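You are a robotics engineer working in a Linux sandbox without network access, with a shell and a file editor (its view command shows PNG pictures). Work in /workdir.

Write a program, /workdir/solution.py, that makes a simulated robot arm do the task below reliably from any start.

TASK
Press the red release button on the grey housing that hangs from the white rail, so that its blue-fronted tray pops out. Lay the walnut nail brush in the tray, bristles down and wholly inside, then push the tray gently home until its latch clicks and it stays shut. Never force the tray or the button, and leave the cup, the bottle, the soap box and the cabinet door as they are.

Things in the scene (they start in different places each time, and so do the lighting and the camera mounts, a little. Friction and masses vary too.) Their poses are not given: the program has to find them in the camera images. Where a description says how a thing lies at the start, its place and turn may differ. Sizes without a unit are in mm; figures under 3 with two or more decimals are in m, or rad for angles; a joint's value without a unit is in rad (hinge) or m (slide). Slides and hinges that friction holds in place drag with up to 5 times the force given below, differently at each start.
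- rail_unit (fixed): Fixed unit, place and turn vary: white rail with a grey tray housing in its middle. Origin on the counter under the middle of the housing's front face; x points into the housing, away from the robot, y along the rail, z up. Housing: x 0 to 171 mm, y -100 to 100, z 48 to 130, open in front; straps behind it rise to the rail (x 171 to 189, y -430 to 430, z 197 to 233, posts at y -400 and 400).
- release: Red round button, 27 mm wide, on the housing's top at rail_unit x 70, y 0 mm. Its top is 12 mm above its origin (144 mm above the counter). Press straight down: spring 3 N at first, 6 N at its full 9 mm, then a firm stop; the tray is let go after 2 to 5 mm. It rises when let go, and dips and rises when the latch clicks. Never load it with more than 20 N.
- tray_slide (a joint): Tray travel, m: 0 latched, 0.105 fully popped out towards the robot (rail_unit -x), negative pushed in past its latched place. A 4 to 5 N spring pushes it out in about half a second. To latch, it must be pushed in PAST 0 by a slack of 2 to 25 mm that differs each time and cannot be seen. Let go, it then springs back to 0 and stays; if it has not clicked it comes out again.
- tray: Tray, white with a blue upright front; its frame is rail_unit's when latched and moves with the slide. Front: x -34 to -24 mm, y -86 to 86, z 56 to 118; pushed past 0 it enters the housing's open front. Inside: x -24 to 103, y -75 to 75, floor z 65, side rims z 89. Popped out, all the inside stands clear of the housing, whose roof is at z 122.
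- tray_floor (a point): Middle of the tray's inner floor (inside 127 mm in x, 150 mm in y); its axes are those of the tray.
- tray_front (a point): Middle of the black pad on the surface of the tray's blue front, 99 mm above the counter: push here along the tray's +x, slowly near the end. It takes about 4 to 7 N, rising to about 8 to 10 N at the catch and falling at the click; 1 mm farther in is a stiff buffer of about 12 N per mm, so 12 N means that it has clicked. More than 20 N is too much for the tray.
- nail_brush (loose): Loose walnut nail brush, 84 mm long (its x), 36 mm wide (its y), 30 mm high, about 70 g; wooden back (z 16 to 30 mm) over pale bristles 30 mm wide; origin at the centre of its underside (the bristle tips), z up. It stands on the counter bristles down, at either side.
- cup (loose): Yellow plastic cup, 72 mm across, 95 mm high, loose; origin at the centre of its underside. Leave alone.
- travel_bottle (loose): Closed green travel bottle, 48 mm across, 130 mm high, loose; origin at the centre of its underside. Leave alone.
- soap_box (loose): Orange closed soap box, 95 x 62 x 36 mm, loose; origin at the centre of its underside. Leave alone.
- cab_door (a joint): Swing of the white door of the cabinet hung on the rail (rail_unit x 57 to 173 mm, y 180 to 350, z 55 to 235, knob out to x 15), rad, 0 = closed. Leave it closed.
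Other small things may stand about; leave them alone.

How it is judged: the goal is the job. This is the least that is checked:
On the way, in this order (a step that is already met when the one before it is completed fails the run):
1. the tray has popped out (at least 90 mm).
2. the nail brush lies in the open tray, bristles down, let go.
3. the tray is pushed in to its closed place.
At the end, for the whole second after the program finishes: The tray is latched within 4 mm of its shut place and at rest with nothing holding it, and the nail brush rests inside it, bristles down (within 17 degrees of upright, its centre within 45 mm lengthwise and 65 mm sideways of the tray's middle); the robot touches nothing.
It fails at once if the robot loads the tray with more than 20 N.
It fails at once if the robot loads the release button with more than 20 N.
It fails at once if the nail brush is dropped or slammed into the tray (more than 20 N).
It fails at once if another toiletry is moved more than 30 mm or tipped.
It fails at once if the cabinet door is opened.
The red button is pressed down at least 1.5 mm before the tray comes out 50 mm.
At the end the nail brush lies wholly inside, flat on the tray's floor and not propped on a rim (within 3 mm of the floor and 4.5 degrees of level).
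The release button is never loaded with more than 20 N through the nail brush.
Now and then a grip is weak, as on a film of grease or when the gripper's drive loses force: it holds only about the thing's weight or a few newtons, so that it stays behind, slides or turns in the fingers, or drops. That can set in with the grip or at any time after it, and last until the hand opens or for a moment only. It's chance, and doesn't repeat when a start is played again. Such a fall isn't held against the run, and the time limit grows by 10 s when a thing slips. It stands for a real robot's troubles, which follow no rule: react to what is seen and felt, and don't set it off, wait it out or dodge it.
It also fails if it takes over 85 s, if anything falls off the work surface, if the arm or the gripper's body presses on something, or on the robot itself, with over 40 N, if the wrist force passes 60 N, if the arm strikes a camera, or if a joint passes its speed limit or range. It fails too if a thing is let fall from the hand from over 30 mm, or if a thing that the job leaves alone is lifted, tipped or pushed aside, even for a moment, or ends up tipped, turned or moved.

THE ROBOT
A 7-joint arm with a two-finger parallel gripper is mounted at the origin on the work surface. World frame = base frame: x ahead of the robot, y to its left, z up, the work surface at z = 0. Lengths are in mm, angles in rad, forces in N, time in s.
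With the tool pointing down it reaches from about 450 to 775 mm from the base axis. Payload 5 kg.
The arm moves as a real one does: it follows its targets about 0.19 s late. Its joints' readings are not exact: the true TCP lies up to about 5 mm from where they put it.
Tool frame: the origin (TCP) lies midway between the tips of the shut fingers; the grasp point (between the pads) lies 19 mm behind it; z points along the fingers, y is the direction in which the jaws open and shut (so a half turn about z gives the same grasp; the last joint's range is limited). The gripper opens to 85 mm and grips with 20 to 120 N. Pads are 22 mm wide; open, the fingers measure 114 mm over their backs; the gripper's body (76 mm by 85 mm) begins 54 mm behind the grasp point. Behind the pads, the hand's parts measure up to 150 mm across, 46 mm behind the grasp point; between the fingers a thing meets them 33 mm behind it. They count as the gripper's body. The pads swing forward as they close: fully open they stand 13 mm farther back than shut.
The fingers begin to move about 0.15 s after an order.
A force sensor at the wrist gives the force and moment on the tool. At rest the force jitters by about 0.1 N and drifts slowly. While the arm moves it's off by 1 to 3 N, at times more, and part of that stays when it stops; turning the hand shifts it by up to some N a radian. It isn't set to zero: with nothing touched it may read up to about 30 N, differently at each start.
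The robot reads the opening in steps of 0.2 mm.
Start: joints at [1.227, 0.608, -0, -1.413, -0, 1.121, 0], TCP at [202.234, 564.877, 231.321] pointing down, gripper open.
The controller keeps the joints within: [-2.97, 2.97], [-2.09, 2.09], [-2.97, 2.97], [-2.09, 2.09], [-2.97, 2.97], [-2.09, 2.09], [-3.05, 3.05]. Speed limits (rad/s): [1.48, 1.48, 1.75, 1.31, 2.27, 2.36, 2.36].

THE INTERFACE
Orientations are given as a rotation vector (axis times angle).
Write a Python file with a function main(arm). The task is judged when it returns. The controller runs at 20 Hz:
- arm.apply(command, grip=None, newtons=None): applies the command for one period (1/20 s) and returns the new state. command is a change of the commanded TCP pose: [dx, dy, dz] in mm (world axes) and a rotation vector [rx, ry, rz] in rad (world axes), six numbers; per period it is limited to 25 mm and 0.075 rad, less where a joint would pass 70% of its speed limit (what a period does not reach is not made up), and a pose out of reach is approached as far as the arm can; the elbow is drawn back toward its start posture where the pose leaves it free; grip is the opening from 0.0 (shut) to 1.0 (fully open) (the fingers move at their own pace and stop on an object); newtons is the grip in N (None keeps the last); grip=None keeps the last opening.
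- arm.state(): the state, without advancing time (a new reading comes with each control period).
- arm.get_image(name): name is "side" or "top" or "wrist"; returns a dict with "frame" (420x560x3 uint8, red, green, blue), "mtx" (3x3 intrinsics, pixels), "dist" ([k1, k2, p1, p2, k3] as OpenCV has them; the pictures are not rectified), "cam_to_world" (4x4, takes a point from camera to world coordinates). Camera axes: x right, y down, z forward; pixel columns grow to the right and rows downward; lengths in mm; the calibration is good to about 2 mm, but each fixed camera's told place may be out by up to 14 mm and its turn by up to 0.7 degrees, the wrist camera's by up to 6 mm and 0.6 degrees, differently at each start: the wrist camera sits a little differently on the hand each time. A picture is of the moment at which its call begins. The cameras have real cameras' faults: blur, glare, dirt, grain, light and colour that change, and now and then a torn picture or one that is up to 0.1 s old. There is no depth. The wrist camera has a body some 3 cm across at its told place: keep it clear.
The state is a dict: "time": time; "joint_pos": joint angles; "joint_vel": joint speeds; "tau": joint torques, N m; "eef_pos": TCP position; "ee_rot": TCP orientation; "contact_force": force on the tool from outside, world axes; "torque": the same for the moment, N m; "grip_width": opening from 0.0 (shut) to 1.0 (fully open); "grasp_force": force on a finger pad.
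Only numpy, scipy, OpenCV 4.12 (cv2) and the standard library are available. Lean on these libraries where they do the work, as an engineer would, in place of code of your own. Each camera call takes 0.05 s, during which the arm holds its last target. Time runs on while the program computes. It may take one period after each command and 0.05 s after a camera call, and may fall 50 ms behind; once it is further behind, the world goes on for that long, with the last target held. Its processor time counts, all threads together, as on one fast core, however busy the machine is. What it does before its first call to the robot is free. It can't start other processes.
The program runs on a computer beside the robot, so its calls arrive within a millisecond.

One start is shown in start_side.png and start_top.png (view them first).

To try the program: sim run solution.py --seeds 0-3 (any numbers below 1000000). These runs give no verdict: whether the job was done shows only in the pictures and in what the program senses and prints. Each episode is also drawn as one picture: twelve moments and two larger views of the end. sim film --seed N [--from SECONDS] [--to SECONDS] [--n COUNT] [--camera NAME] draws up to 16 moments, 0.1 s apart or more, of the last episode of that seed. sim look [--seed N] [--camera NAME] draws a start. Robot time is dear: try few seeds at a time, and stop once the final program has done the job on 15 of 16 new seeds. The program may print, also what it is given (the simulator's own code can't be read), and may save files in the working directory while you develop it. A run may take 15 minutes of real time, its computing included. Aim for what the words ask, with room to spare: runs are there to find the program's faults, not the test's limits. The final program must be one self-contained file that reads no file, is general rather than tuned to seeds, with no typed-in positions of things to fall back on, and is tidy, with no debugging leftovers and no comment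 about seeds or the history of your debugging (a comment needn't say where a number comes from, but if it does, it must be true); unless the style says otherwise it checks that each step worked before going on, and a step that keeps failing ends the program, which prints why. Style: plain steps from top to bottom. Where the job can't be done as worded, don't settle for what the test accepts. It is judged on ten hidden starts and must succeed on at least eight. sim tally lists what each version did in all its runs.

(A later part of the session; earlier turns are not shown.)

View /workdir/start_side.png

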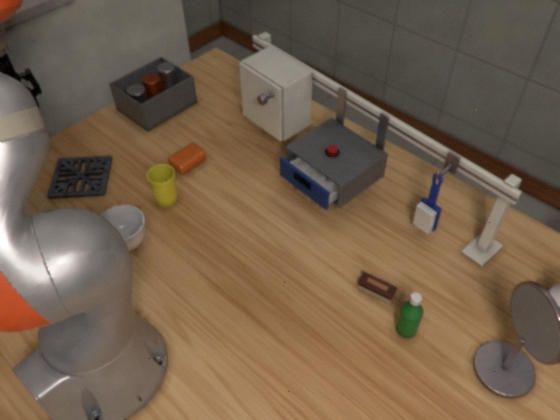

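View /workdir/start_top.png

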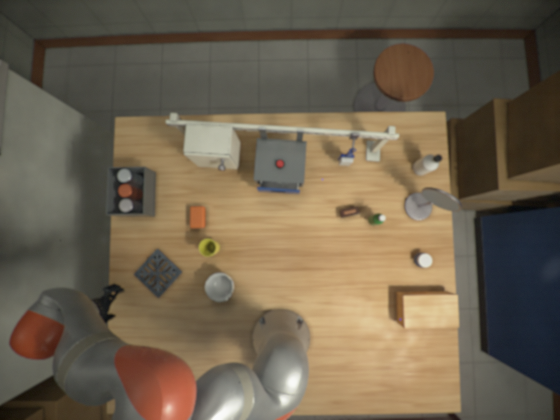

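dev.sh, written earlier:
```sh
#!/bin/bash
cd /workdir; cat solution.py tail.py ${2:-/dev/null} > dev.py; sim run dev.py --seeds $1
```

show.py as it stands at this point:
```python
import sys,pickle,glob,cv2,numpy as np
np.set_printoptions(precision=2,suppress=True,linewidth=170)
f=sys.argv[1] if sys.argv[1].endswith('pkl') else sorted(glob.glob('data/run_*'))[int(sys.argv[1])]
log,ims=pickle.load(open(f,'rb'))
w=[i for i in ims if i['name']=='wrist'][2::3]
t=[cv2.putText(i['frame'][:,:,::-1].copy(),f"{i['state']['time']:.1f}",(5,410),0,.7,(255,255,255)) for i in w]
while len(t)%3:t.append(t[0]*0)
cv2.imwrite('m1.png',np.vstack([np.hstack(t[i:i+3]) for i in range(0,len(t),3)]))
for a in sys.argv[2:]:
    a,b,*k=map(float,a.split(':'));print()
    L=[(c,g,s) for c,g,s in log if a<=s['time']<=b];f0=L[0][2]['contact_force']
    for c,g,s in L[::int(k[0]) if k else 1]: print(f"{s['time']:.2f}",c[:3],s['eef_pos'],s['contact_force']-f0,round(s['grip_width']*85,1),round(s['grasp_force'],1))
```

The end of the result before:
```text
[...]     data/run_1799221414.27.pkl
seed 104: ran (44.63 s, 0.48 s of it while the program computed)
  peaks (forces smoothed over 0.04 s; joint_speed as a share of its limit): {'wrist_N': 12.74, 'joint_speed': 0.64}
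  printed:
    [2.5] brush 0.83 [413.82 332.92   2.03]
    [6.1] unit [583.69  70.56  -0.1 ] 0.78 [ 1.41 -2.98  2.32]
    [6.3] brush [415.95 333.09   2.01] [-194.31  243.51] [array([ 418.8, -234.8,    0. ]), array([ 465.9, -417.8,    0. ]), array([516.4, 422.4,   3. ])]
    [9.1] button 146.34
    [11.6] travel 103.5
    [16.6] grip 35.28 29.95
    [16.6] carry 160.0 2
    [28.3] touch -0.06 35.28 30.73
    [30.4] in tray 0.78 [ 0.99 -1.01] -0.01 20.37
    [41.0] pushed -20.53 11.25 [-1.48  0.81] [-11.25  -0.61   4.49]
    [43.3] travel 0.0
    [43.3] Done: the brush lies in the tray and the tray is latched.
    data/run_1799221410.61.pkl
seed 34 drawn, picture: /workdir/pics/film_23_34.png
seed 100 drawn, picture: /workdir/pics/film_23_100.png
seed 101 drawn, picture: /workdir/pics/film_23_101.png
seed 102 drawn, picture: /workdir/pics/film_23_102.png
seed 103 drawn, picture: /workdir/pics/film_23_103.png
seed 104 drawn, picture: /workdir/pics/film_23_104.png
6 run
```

```bash
cd /workdir; cat > slips.py <<'E'
import pickle,glob,numpy as np,sys
for f in sorted(glob.glob('data/run_*'))[int(sys.argv[1]):]:
    log,ims=pickle.load(open(f,'rb'))
    g=None;segs=[];cur=None
    for c,gr,s in log:
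        if gr is not None:
            if cur: segs.append(cur)
            cur=[] if gr==0 and 50<s['grip_width']*85<58 and s['eef_pos'][2]<120 else None
        if cur is not None: cur.append((s['time'],s['grasp_force'],s['grip_width']*85))
    print(f[-10:-4],[(round(a[0,0],1),a[9:,1].min().round(1),a[9:,1].max().round(1),a[9:,2].min().round(1)) for a in map(np.array,segs)].__repr__().replace('np.float64',''))
E
python3 slips.py 0; python3 show.py data/run_1799221390.53.pkl; sim film --seed 34 --from 15 --to 32 --n 12
```

View /workdir/pics/film_23_34.png

```text
501.19 [((18.0), (59.0), (63.0), (34.6))]
784.44 [((23.0), (5.4), (41.7), (34.9)), ((35.7), (33.5), (40.8), (34.9))]
884.38 [((16.7), (39.5), (40.8), (34.9))]
887.06 [((18.4), (40.3), (41.0), (34.9))]
891.64 [((15.9), (5.5), (47.0), (34.7))]
898.38 [((17.4), (39.5), (39.9), (35.1)), ((25.6), (40.8), (41.6), (34.9))]
105.61 []
108.09 []
126.48 [((16.6), (30.1), (31.1), (35.3))]
135.05 [((15.7), (3.9), (30.9), (35.3)), ((26.3), (28.8), (30.6), (35.1))]
271.19 []
299.92 [((16.6), (28.2), (29.2), (37.8)), ((27.0), (29.9), (31.2), (35.3))]
375.01 [((16.5), (30.7), (31.7), (35.3))]
375.79 [((16.1), (29.8), (31.2), (35.3))]
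389.76 [((20.1), (29.6), (29.9), (35.3)), ((29.8), (30.5), (31.9), (35.3))]
390.53 [((17.2), (28.9), (30.9), (35.8)), ((39.1), (30.0), (31.3), (35.3))]
410.61 [((16.1), (29.9), (31.1), (35.3))]
414.27 [((20.0), (30.7), (32.1), (35.3))]
picture: /workdir/pics/part_1_34.png
```

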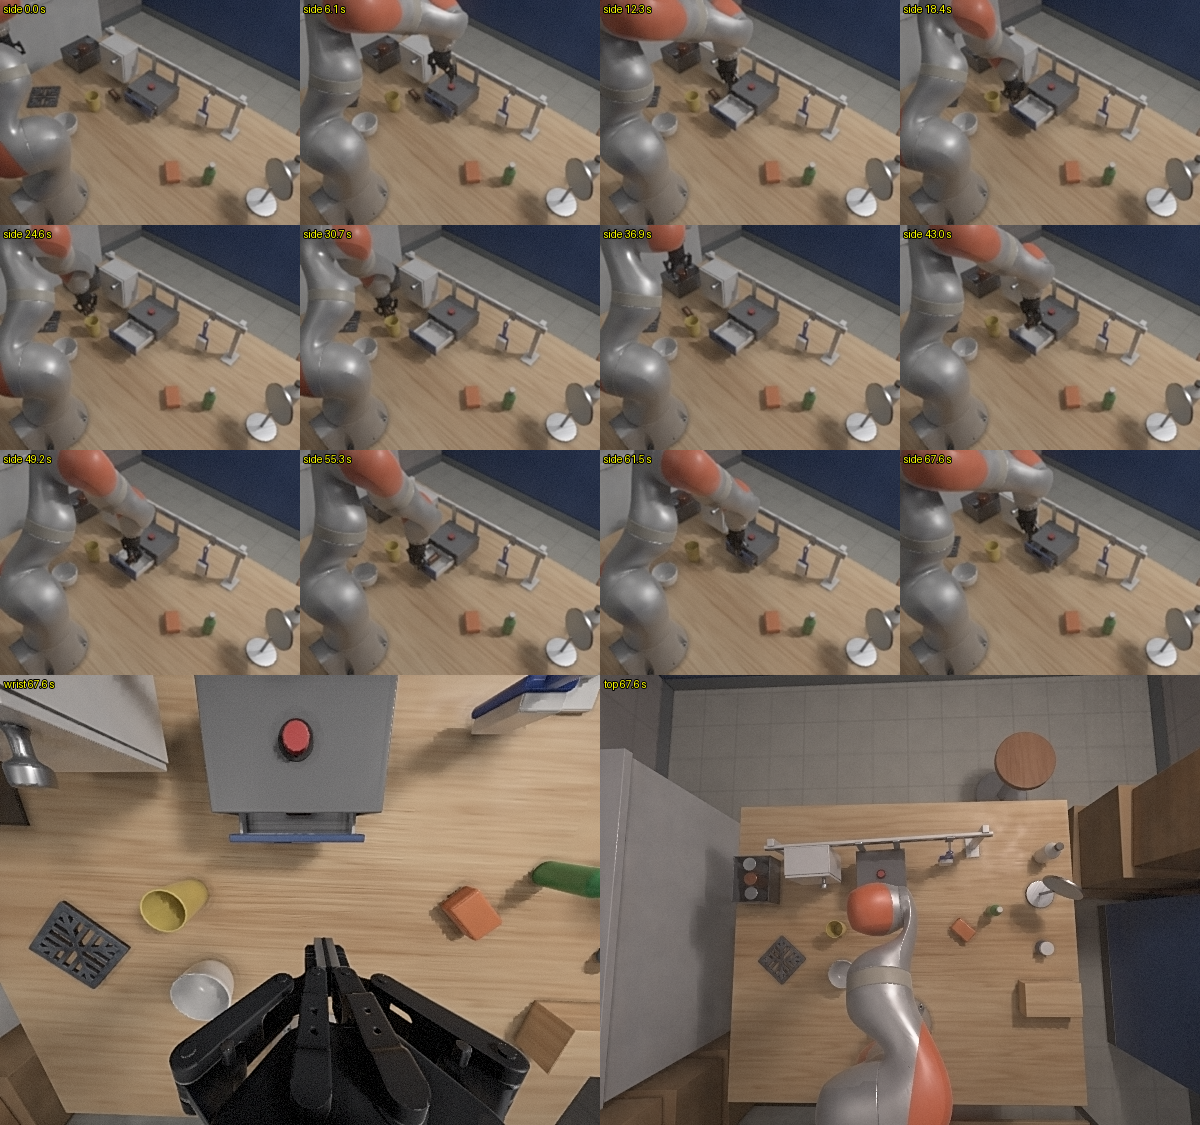

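```bash
cd /workdir; cat > inj.py <<'E'

class _Rec(_Rec):
    phase=0; k=0
    def apply(s, c, grip=None, newtons=None):
        st=s.arm.state()
        if s.phase==0 and st['grasp_force']>15 and 30<st['grip_width']*85<40 and WHEN(st):
            s.phase=1; print('INJECT',st['eef_pos'])
        if s.phase==1:
            s.k+=1; grip=37.5/85 if s.k==1 else 0 if s.k==7 else grip
            if s.k==7: s.phase=2
        return super().apply(c,grip,newtons)
E
(cat inj.py; echo "WHEN=lambda s: s['eef_pos'][2]>150 and abs(s['eef_pos'][1])<290") > inj1.py; ./dev.sh 100,104 inj1.py
```

```text
seed 100: ran (48.19 s, 0.74 s of it while the program computed)
  peaks (forces smoothed over 0.04 s; joint_speed as a share of its limit): {'wrist_N': 5.94, 'joint_speed': 0.68}
  printed:
    [2.6] brush 0.73 [487.47 358.01   1.38]
    [6.2] unit [529.38  15.34  -0.13] 0.86 [ 0.79 -3.92  0.59]
    [6.4] brush [490.81 359.46   1.38] [-84.31 335.85] [array([432.6, 240.3,   0. ]), array([ 494.4, -355.3,    0. ]), array([ 438.9, -250.9,    0. ])]
    [9.2] button 145.86
    [11.8] travel 105.0
    [16.6] grip 35.1 31.51
    [16.6] carry 160.0 2
    [19.9] brush 0.72 [491.44 359.04   1.36]
    [24.1] grip 35.28 30.98
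    [24.1] carry 160.0 2
    [27.5] brush 0.72 [492.03 358.64   1.34]
    [31.7] grip 35.28 29.98
    [31.7] carry 160.0 2
    [33.5] INJECT [486.52 285.21 161.81]
    [36.0] in tray 0.36 [38.18 80.67] 0.19 -30.86
    [37.4] brush 0.69 [729.67  -3.8    0.31]
    [39.2] brush 0.54 [ 888.67 -218.8     1.57]
    [42.0] brush 0.63 [ 212.6  -102.82    2.46]
    [46.9] Stopped: the arm does not reach [128.71 -83.35 255.    -0.45   0.5    0.  ].
    data/run_1799221486.48.pkl
seed 104: ran (30.41 s, 0.76 s of it while the program computed)
  peaks (forces smoothed over 0.04 s; joint_speed as a share of its limit): {'wrist_N': 7.34, 'joint_speed': 0.64}
  printed:
    [2.5] brush 0.85 [413.84 332.93   2.01]
    [6.1] unit [583.58  70.71  -0.11] 0.79 [ 1.38 -2.9   2.17]
    [6.3] brush [415.96 333.09   2.01] [-194.55  243.09] [array([ 421.2, -234.8,    0. ]), array([ 467.7, -420.8,    0. ]), array([516.8, 422.7,   3. ])]
    [9.0] button 146.34
    [11.6] travel 104.0
    [16.5] grip 35.28 29.98
    [16.5] carry 160.0 2
    [18.3] INJECT [441.18 286.41 162.03]
    [20.9] in tray 0.35 [ 37.37 -78.51] -0.12 -26.14
    [22.4] brush 0.51 [241.91 122.67   0.13]
    [24.3] brush 0.53 [255.52 -81.23   2.52]
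    [26.0] brush 0.44 [526.66 278.12   2.73]
    [27.6] brush 0.61 [278.63 497.21   0.95]
    [29.1] brush 0.63 [106.23 290.78   1.03]
    [29.1] Stopped: no upright brush can be seen on the counter.
    data/run_1799221465.07.pkl
seed 100 drawn, picture: /workdir/pics/film_25_100.png
seed 104 drawn, picture: /workdir/pics/film_25_104.png
2 run
```

```bash
cd /workdir; python3 show.py data/run_1799221465.07.pkl 18:19.5:2; cp m1.png m2.png; python3 show.py data/run_1799221486.48.pkl 16.4:18:2 24:25.5:2 33.3:34.6:2
```

View /workdir/m1.png

View /workdir/m2.png

```text

18.03 [ 2.82 -6.86  0.  ] [420.29 323.89 161.69] [0. 0. 0.] 35.3 30.0
18.13 [ 5.27 -7.76  0.  ] [424.43 314.28 161.92] [-1.89 -0.23  0.25] 35.3 30.0
18.23 [ 5.6  -8.98  0.  ] [431.56 301.76 162.01] [-2.03 -0.56  0.18] 35.3 30.0
18.33 [ 5.3  -9.32  0.  ] [441.18 286.41 162.03] [-0.19 -0.82  0.45] 35.3 30.0
18.43 [ 4.95 -9.62  0.  ] [451.69 269.16 162.03] [-0.86 -1.67  0.73] 35.3 30.0
18.53 [ 4.58 -9.87  0.  ] [462.05 250.8  162.03] [ 0.17 -2.09  0.12] 37.4 0.0
18.63 [  4.18 -10.07   0.  ] [471.91 231.72 162.03] [ 1.29 -1.34  0.87] 37.4 0.0
18.73 [  3.75 -10.23   0.  ] [481.07 212.07 162.04] [ 0.74 -1.73  0.56] 37.4 0.0
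18.83 [  3.31 -10.33   0.  ] [489.43 191.99 162.04] [ 0.48 -0.8   1.91] 31.5 0.0
18.93 [0. 0. 0.] [496.97 171.6  162.04] [-0.13 -1.18  1.19] 16.7 0.0
19.03 [0. 0. 0.] [502.32 155.21 162.03] [ 0.83 -3.08  0.35] 2.0 0.0
19.13 [0. 0. 0.] [504.42 148.27 162.04] [ 0.73 -2.45  0.96] 15.1 0.0
19.23 [0. 0. 0.] [505.12 145.86 162.04] [ 0.68 -1.45  0.87] 30.1 0.0
19.33 [0.   0.   2.64] [505.34 145.13 162.05] [ 0.3  -1.45  0.69] 44.9 0.0
19.43 [0.   0.   7.92] [505.34 144.78 163.4 ] [ 0.29 -1.27 -0.55] 55.9 0.0

16.42 [0. 0. 0.] [490.91 359.52  12.03] [0. 0. 0.] 35.3 29.8
16.52 [0. 0. 0.] [490.91 359.55  12.04] [ 0.5   0.37 -2.78] 35.1 31.9
16.62 [0.   0.   1.17] [490.86 359.5   11.93] [ 0.93  0.64 -5.42] 35.6 5.7
16.72 [0.   0.   3.52] [490.76 359.43  12.44] [ 0.72  0.46 -6.67] 35.8 3.1
16.82 [0.   0.   5.86] [490.72 359.38  15.66] [ 0.5   0.44 -7.26] 35.8 2.8
16.92 [0.  0.  8.2] [490.72 359.39  22.83] [ 0.35  0.96 -6.84] 35.8 2.1
17.02 [0.   0.   9.38] [490.77 359.42  34.45] [ 1.01  0.66 -6.39] 32.2 0.0
17.12 [0. 0. 0.] [490.89 359.49  50.07] [-0.66  0.65 -5.96] 16.2 0.0
17.22 [0. 0. 0.] [491.12 359.67  63.79] [ 1.28  0.54 -4.2 ] 0.9 0.0
17.32 [0. 0. 0.] [491.02 359.6   69.71] [ 0.75  0.29 -5.42] 14.3 0.0
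17.42 [0. 0. 0.] [490.89 359.51  71.76] [ 0.6   0.39 -5.65] 29.0 0.0
17.52 [0.   0.   3.07] [490.84 359.47  72.45] [ 0.53  0.46 -5.96] 44.0 0.0
17.62 [0.  0.  9.2] [490.71 359.41  74.23] [ 0.53  0.52 -7.57] 55.8 0.0
17.72 [ 0.    0.   15.34] [490.66 359.32  82.72] [ 0.91  0.36 -6.97] 55.9 0.0
17.82 [ 0.    0.   18.41] [490.79 359.42 101.5 ] [ 0.93  0.83 -7.4 ] 55.9 0.0
17.92 [ 0.    0.   18.41] [491.18 359.69 130.32] [ 0.67  0.65 -6.91] 55.9 0.0

24.03 [0. 0. 0.] [491.53 359.13  12.05] [0. 0. 0.] 35.3 30.1
24.13 [0. 0. 0.] [491.52 359.12  12.  ] [ 0.45  0.33 -2.43] 35.3 31.0
24.23 [0.   0.   2.34] [491.42 359.04  11.99] [ 0.39  0.27 -5.74] 35.8 2.0
24.33 [0.   0.   4.69] [491.36 358.99  13.62] [ 0.23  0.18 -6.37] 35.8 1.4
24.43 [0.   0.   7.03] [491.35 358.97  18.72] [ 0.95 -0.09 -6.96] 35.8 1.3
24.53 [0.   0.   9.38] [491.35 358.98  28.06] [ 0.34 -0.48 -6.51] 35.8 0.6
24.63 [0.   0.   9.38] [491.45 359.05  41.88] [-0.49  0.8  -6.85] 25.5 0.0
24.73 [0. 0. 0.] [491.64 359.2   57.98] [ 1.47  0.81 -3.58] 9.4 0.0
24.83 [0. 0. 0.] [491.72 359.22  67.49] [ 0.59  0.53 -4.15] 7.5 0.0
24.93 [0. 0. 0.] [491.57 359.15  71.01] [ 0.63  0.62 -5.03] 22.3 0.0
25.03 [0. 0. 0.] [491.48 359.06  72.2 ] [ 0.6   0.6  -5.41] 37.2 0.0
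25.13 [0.   0.   6.14] [491.41 359.03  72.86] [ 0.51  0.84 -6.27] 52.0 0.0
25.23 [ 0.    0.   12.27] [491.28 358.93  77.34] [ 0.55  0.66 -7.41] 55.9 0.0
25.33 [ 0.    0.   18.41] [491.3  358.95  90.71] [ 0.39  0.01 -7.53] 55.9 0.0
25.43 [ 0.    0.   18.41] [491.58 359.14 114.92] [ 0.13  0.48 -7.08] 55.9 0.0

33.31 [ -1.08 -13.09   0.  ] [489.82 330.61 161.69] [0. 0. 0.] 35.3 29.9
33.41 [ -1.2  -14.54   0.  ] [488.36 310.46 161.78] [ 1.09 -0.44  0.31] 35.3 29.9
33.51 [ -1.2  -14.54   0.  ] [486.52 285.21 161.81] [ 1.2  -0.94 -1.54] 35.3 29.9
33.61 [ -1.2  -14.54   0.  ] [484.43 257.45 161.84] [ 0.21 -0.86 -0.59] 35.3 29.9
33.71 [ -1.2  -14.54   0.  ] [482.2  228.76 161.87] [ 0.64 -1.03  1.17] 37.4 0.0
33.81 [ -1.2  -14.54   0.  ] [479.87 199.77 161.88] [-0.44 -0.61 -0.03] 37.4 0.0
33.91 [ -1.2  -14.54   0.  ] [477.51 170.7  161.89] [-1.95 -0.88 -0.61] 37.4 0.0
34.01 [ -1.2  -14.54   0.  ] [475.12 141.61 161.88] [-1.75 -1.29 -0.95] 31.5 0.0
34.11 [0. 0. 0.] [472.73 112.65 161.87] [-1.21 -1.76  0.99] 16.7 0.0
34.21 [0. 0. 0.] [470.61  90.52 161.88] [-1.37 -3.74  0.67] 2.0 0.0
34.31 [0. 0. 0.] [469.47  81.3  161.89] [-1.94 -1.66  0.41] 15.1 0.0
34.41 [0. 0. 0.] [469.02  78.12 161.88] [-1.58 -1.21  0.51] 30.1 0.0
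34.51 [0.   0.   2.64] [468.86  77.02 161.87] [-1.55 -0.96  0.41] 44.9 0.0
```

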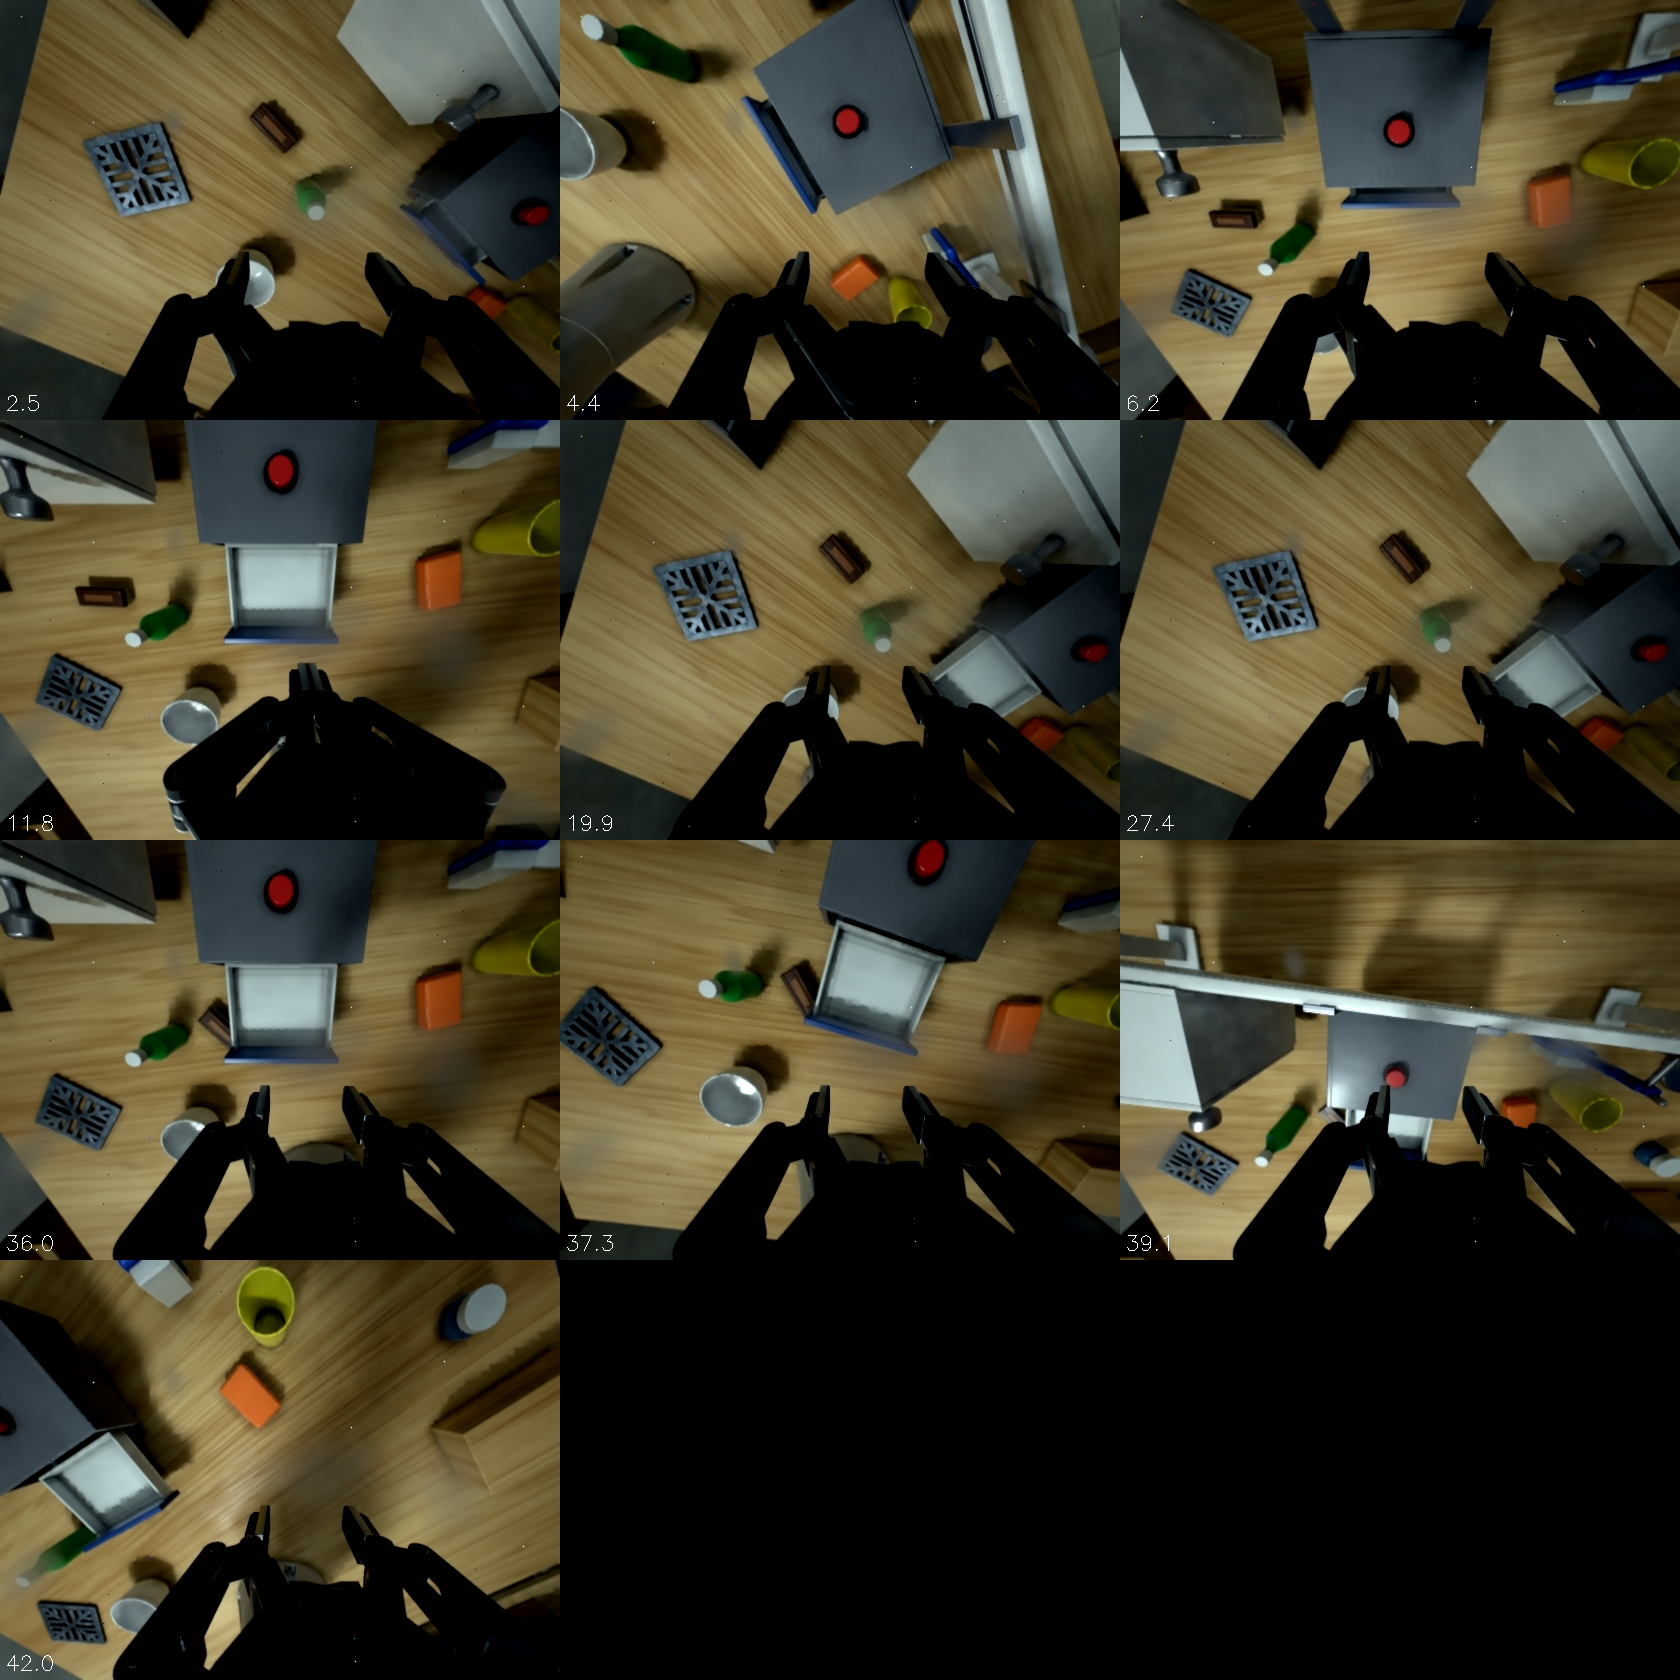

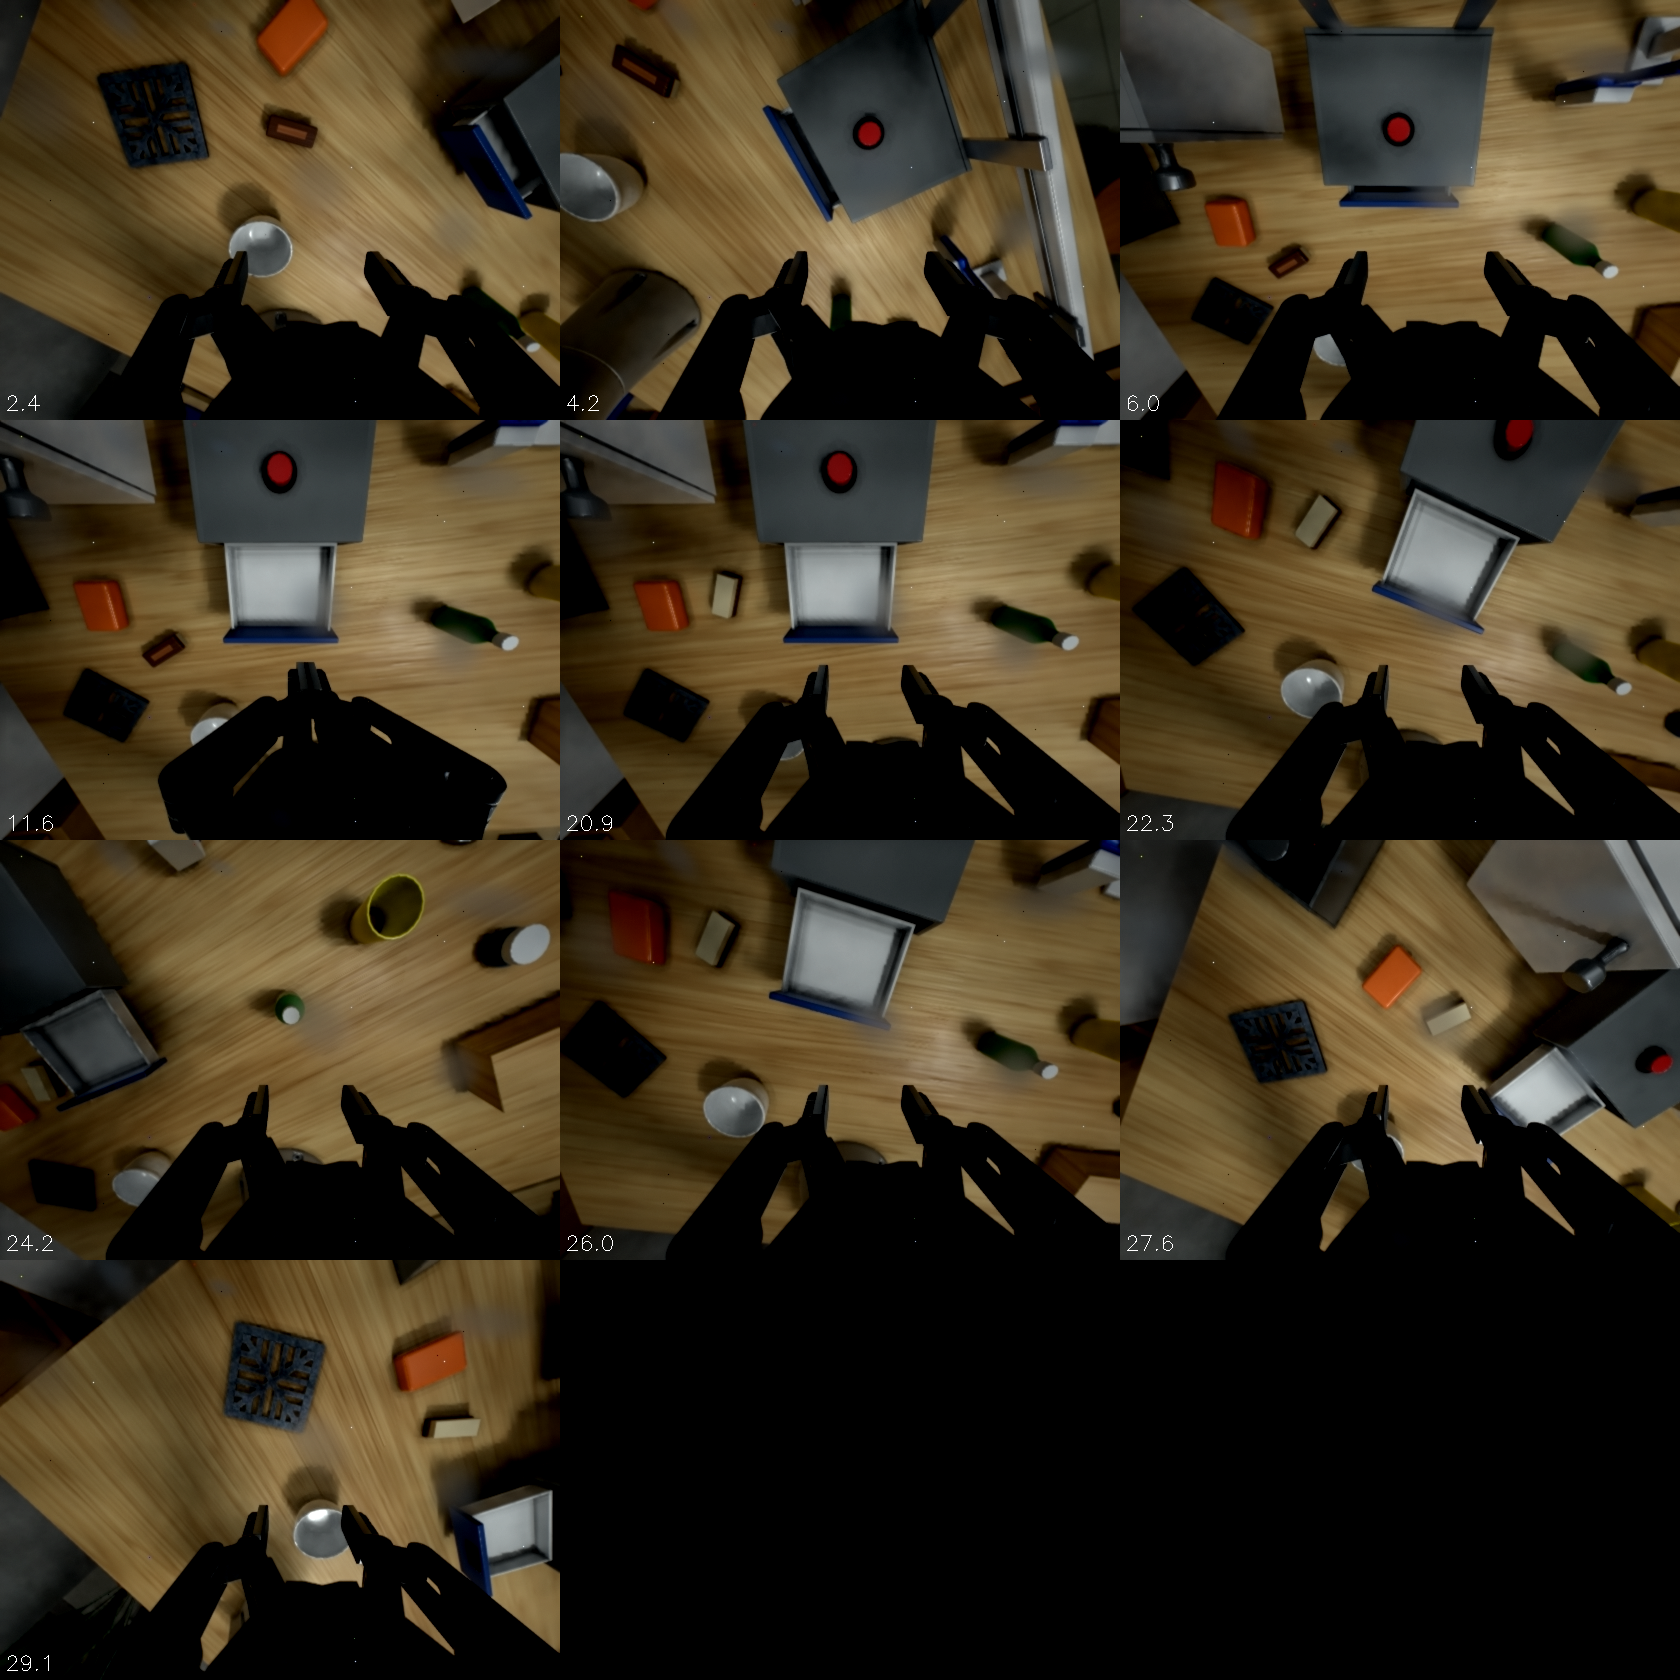

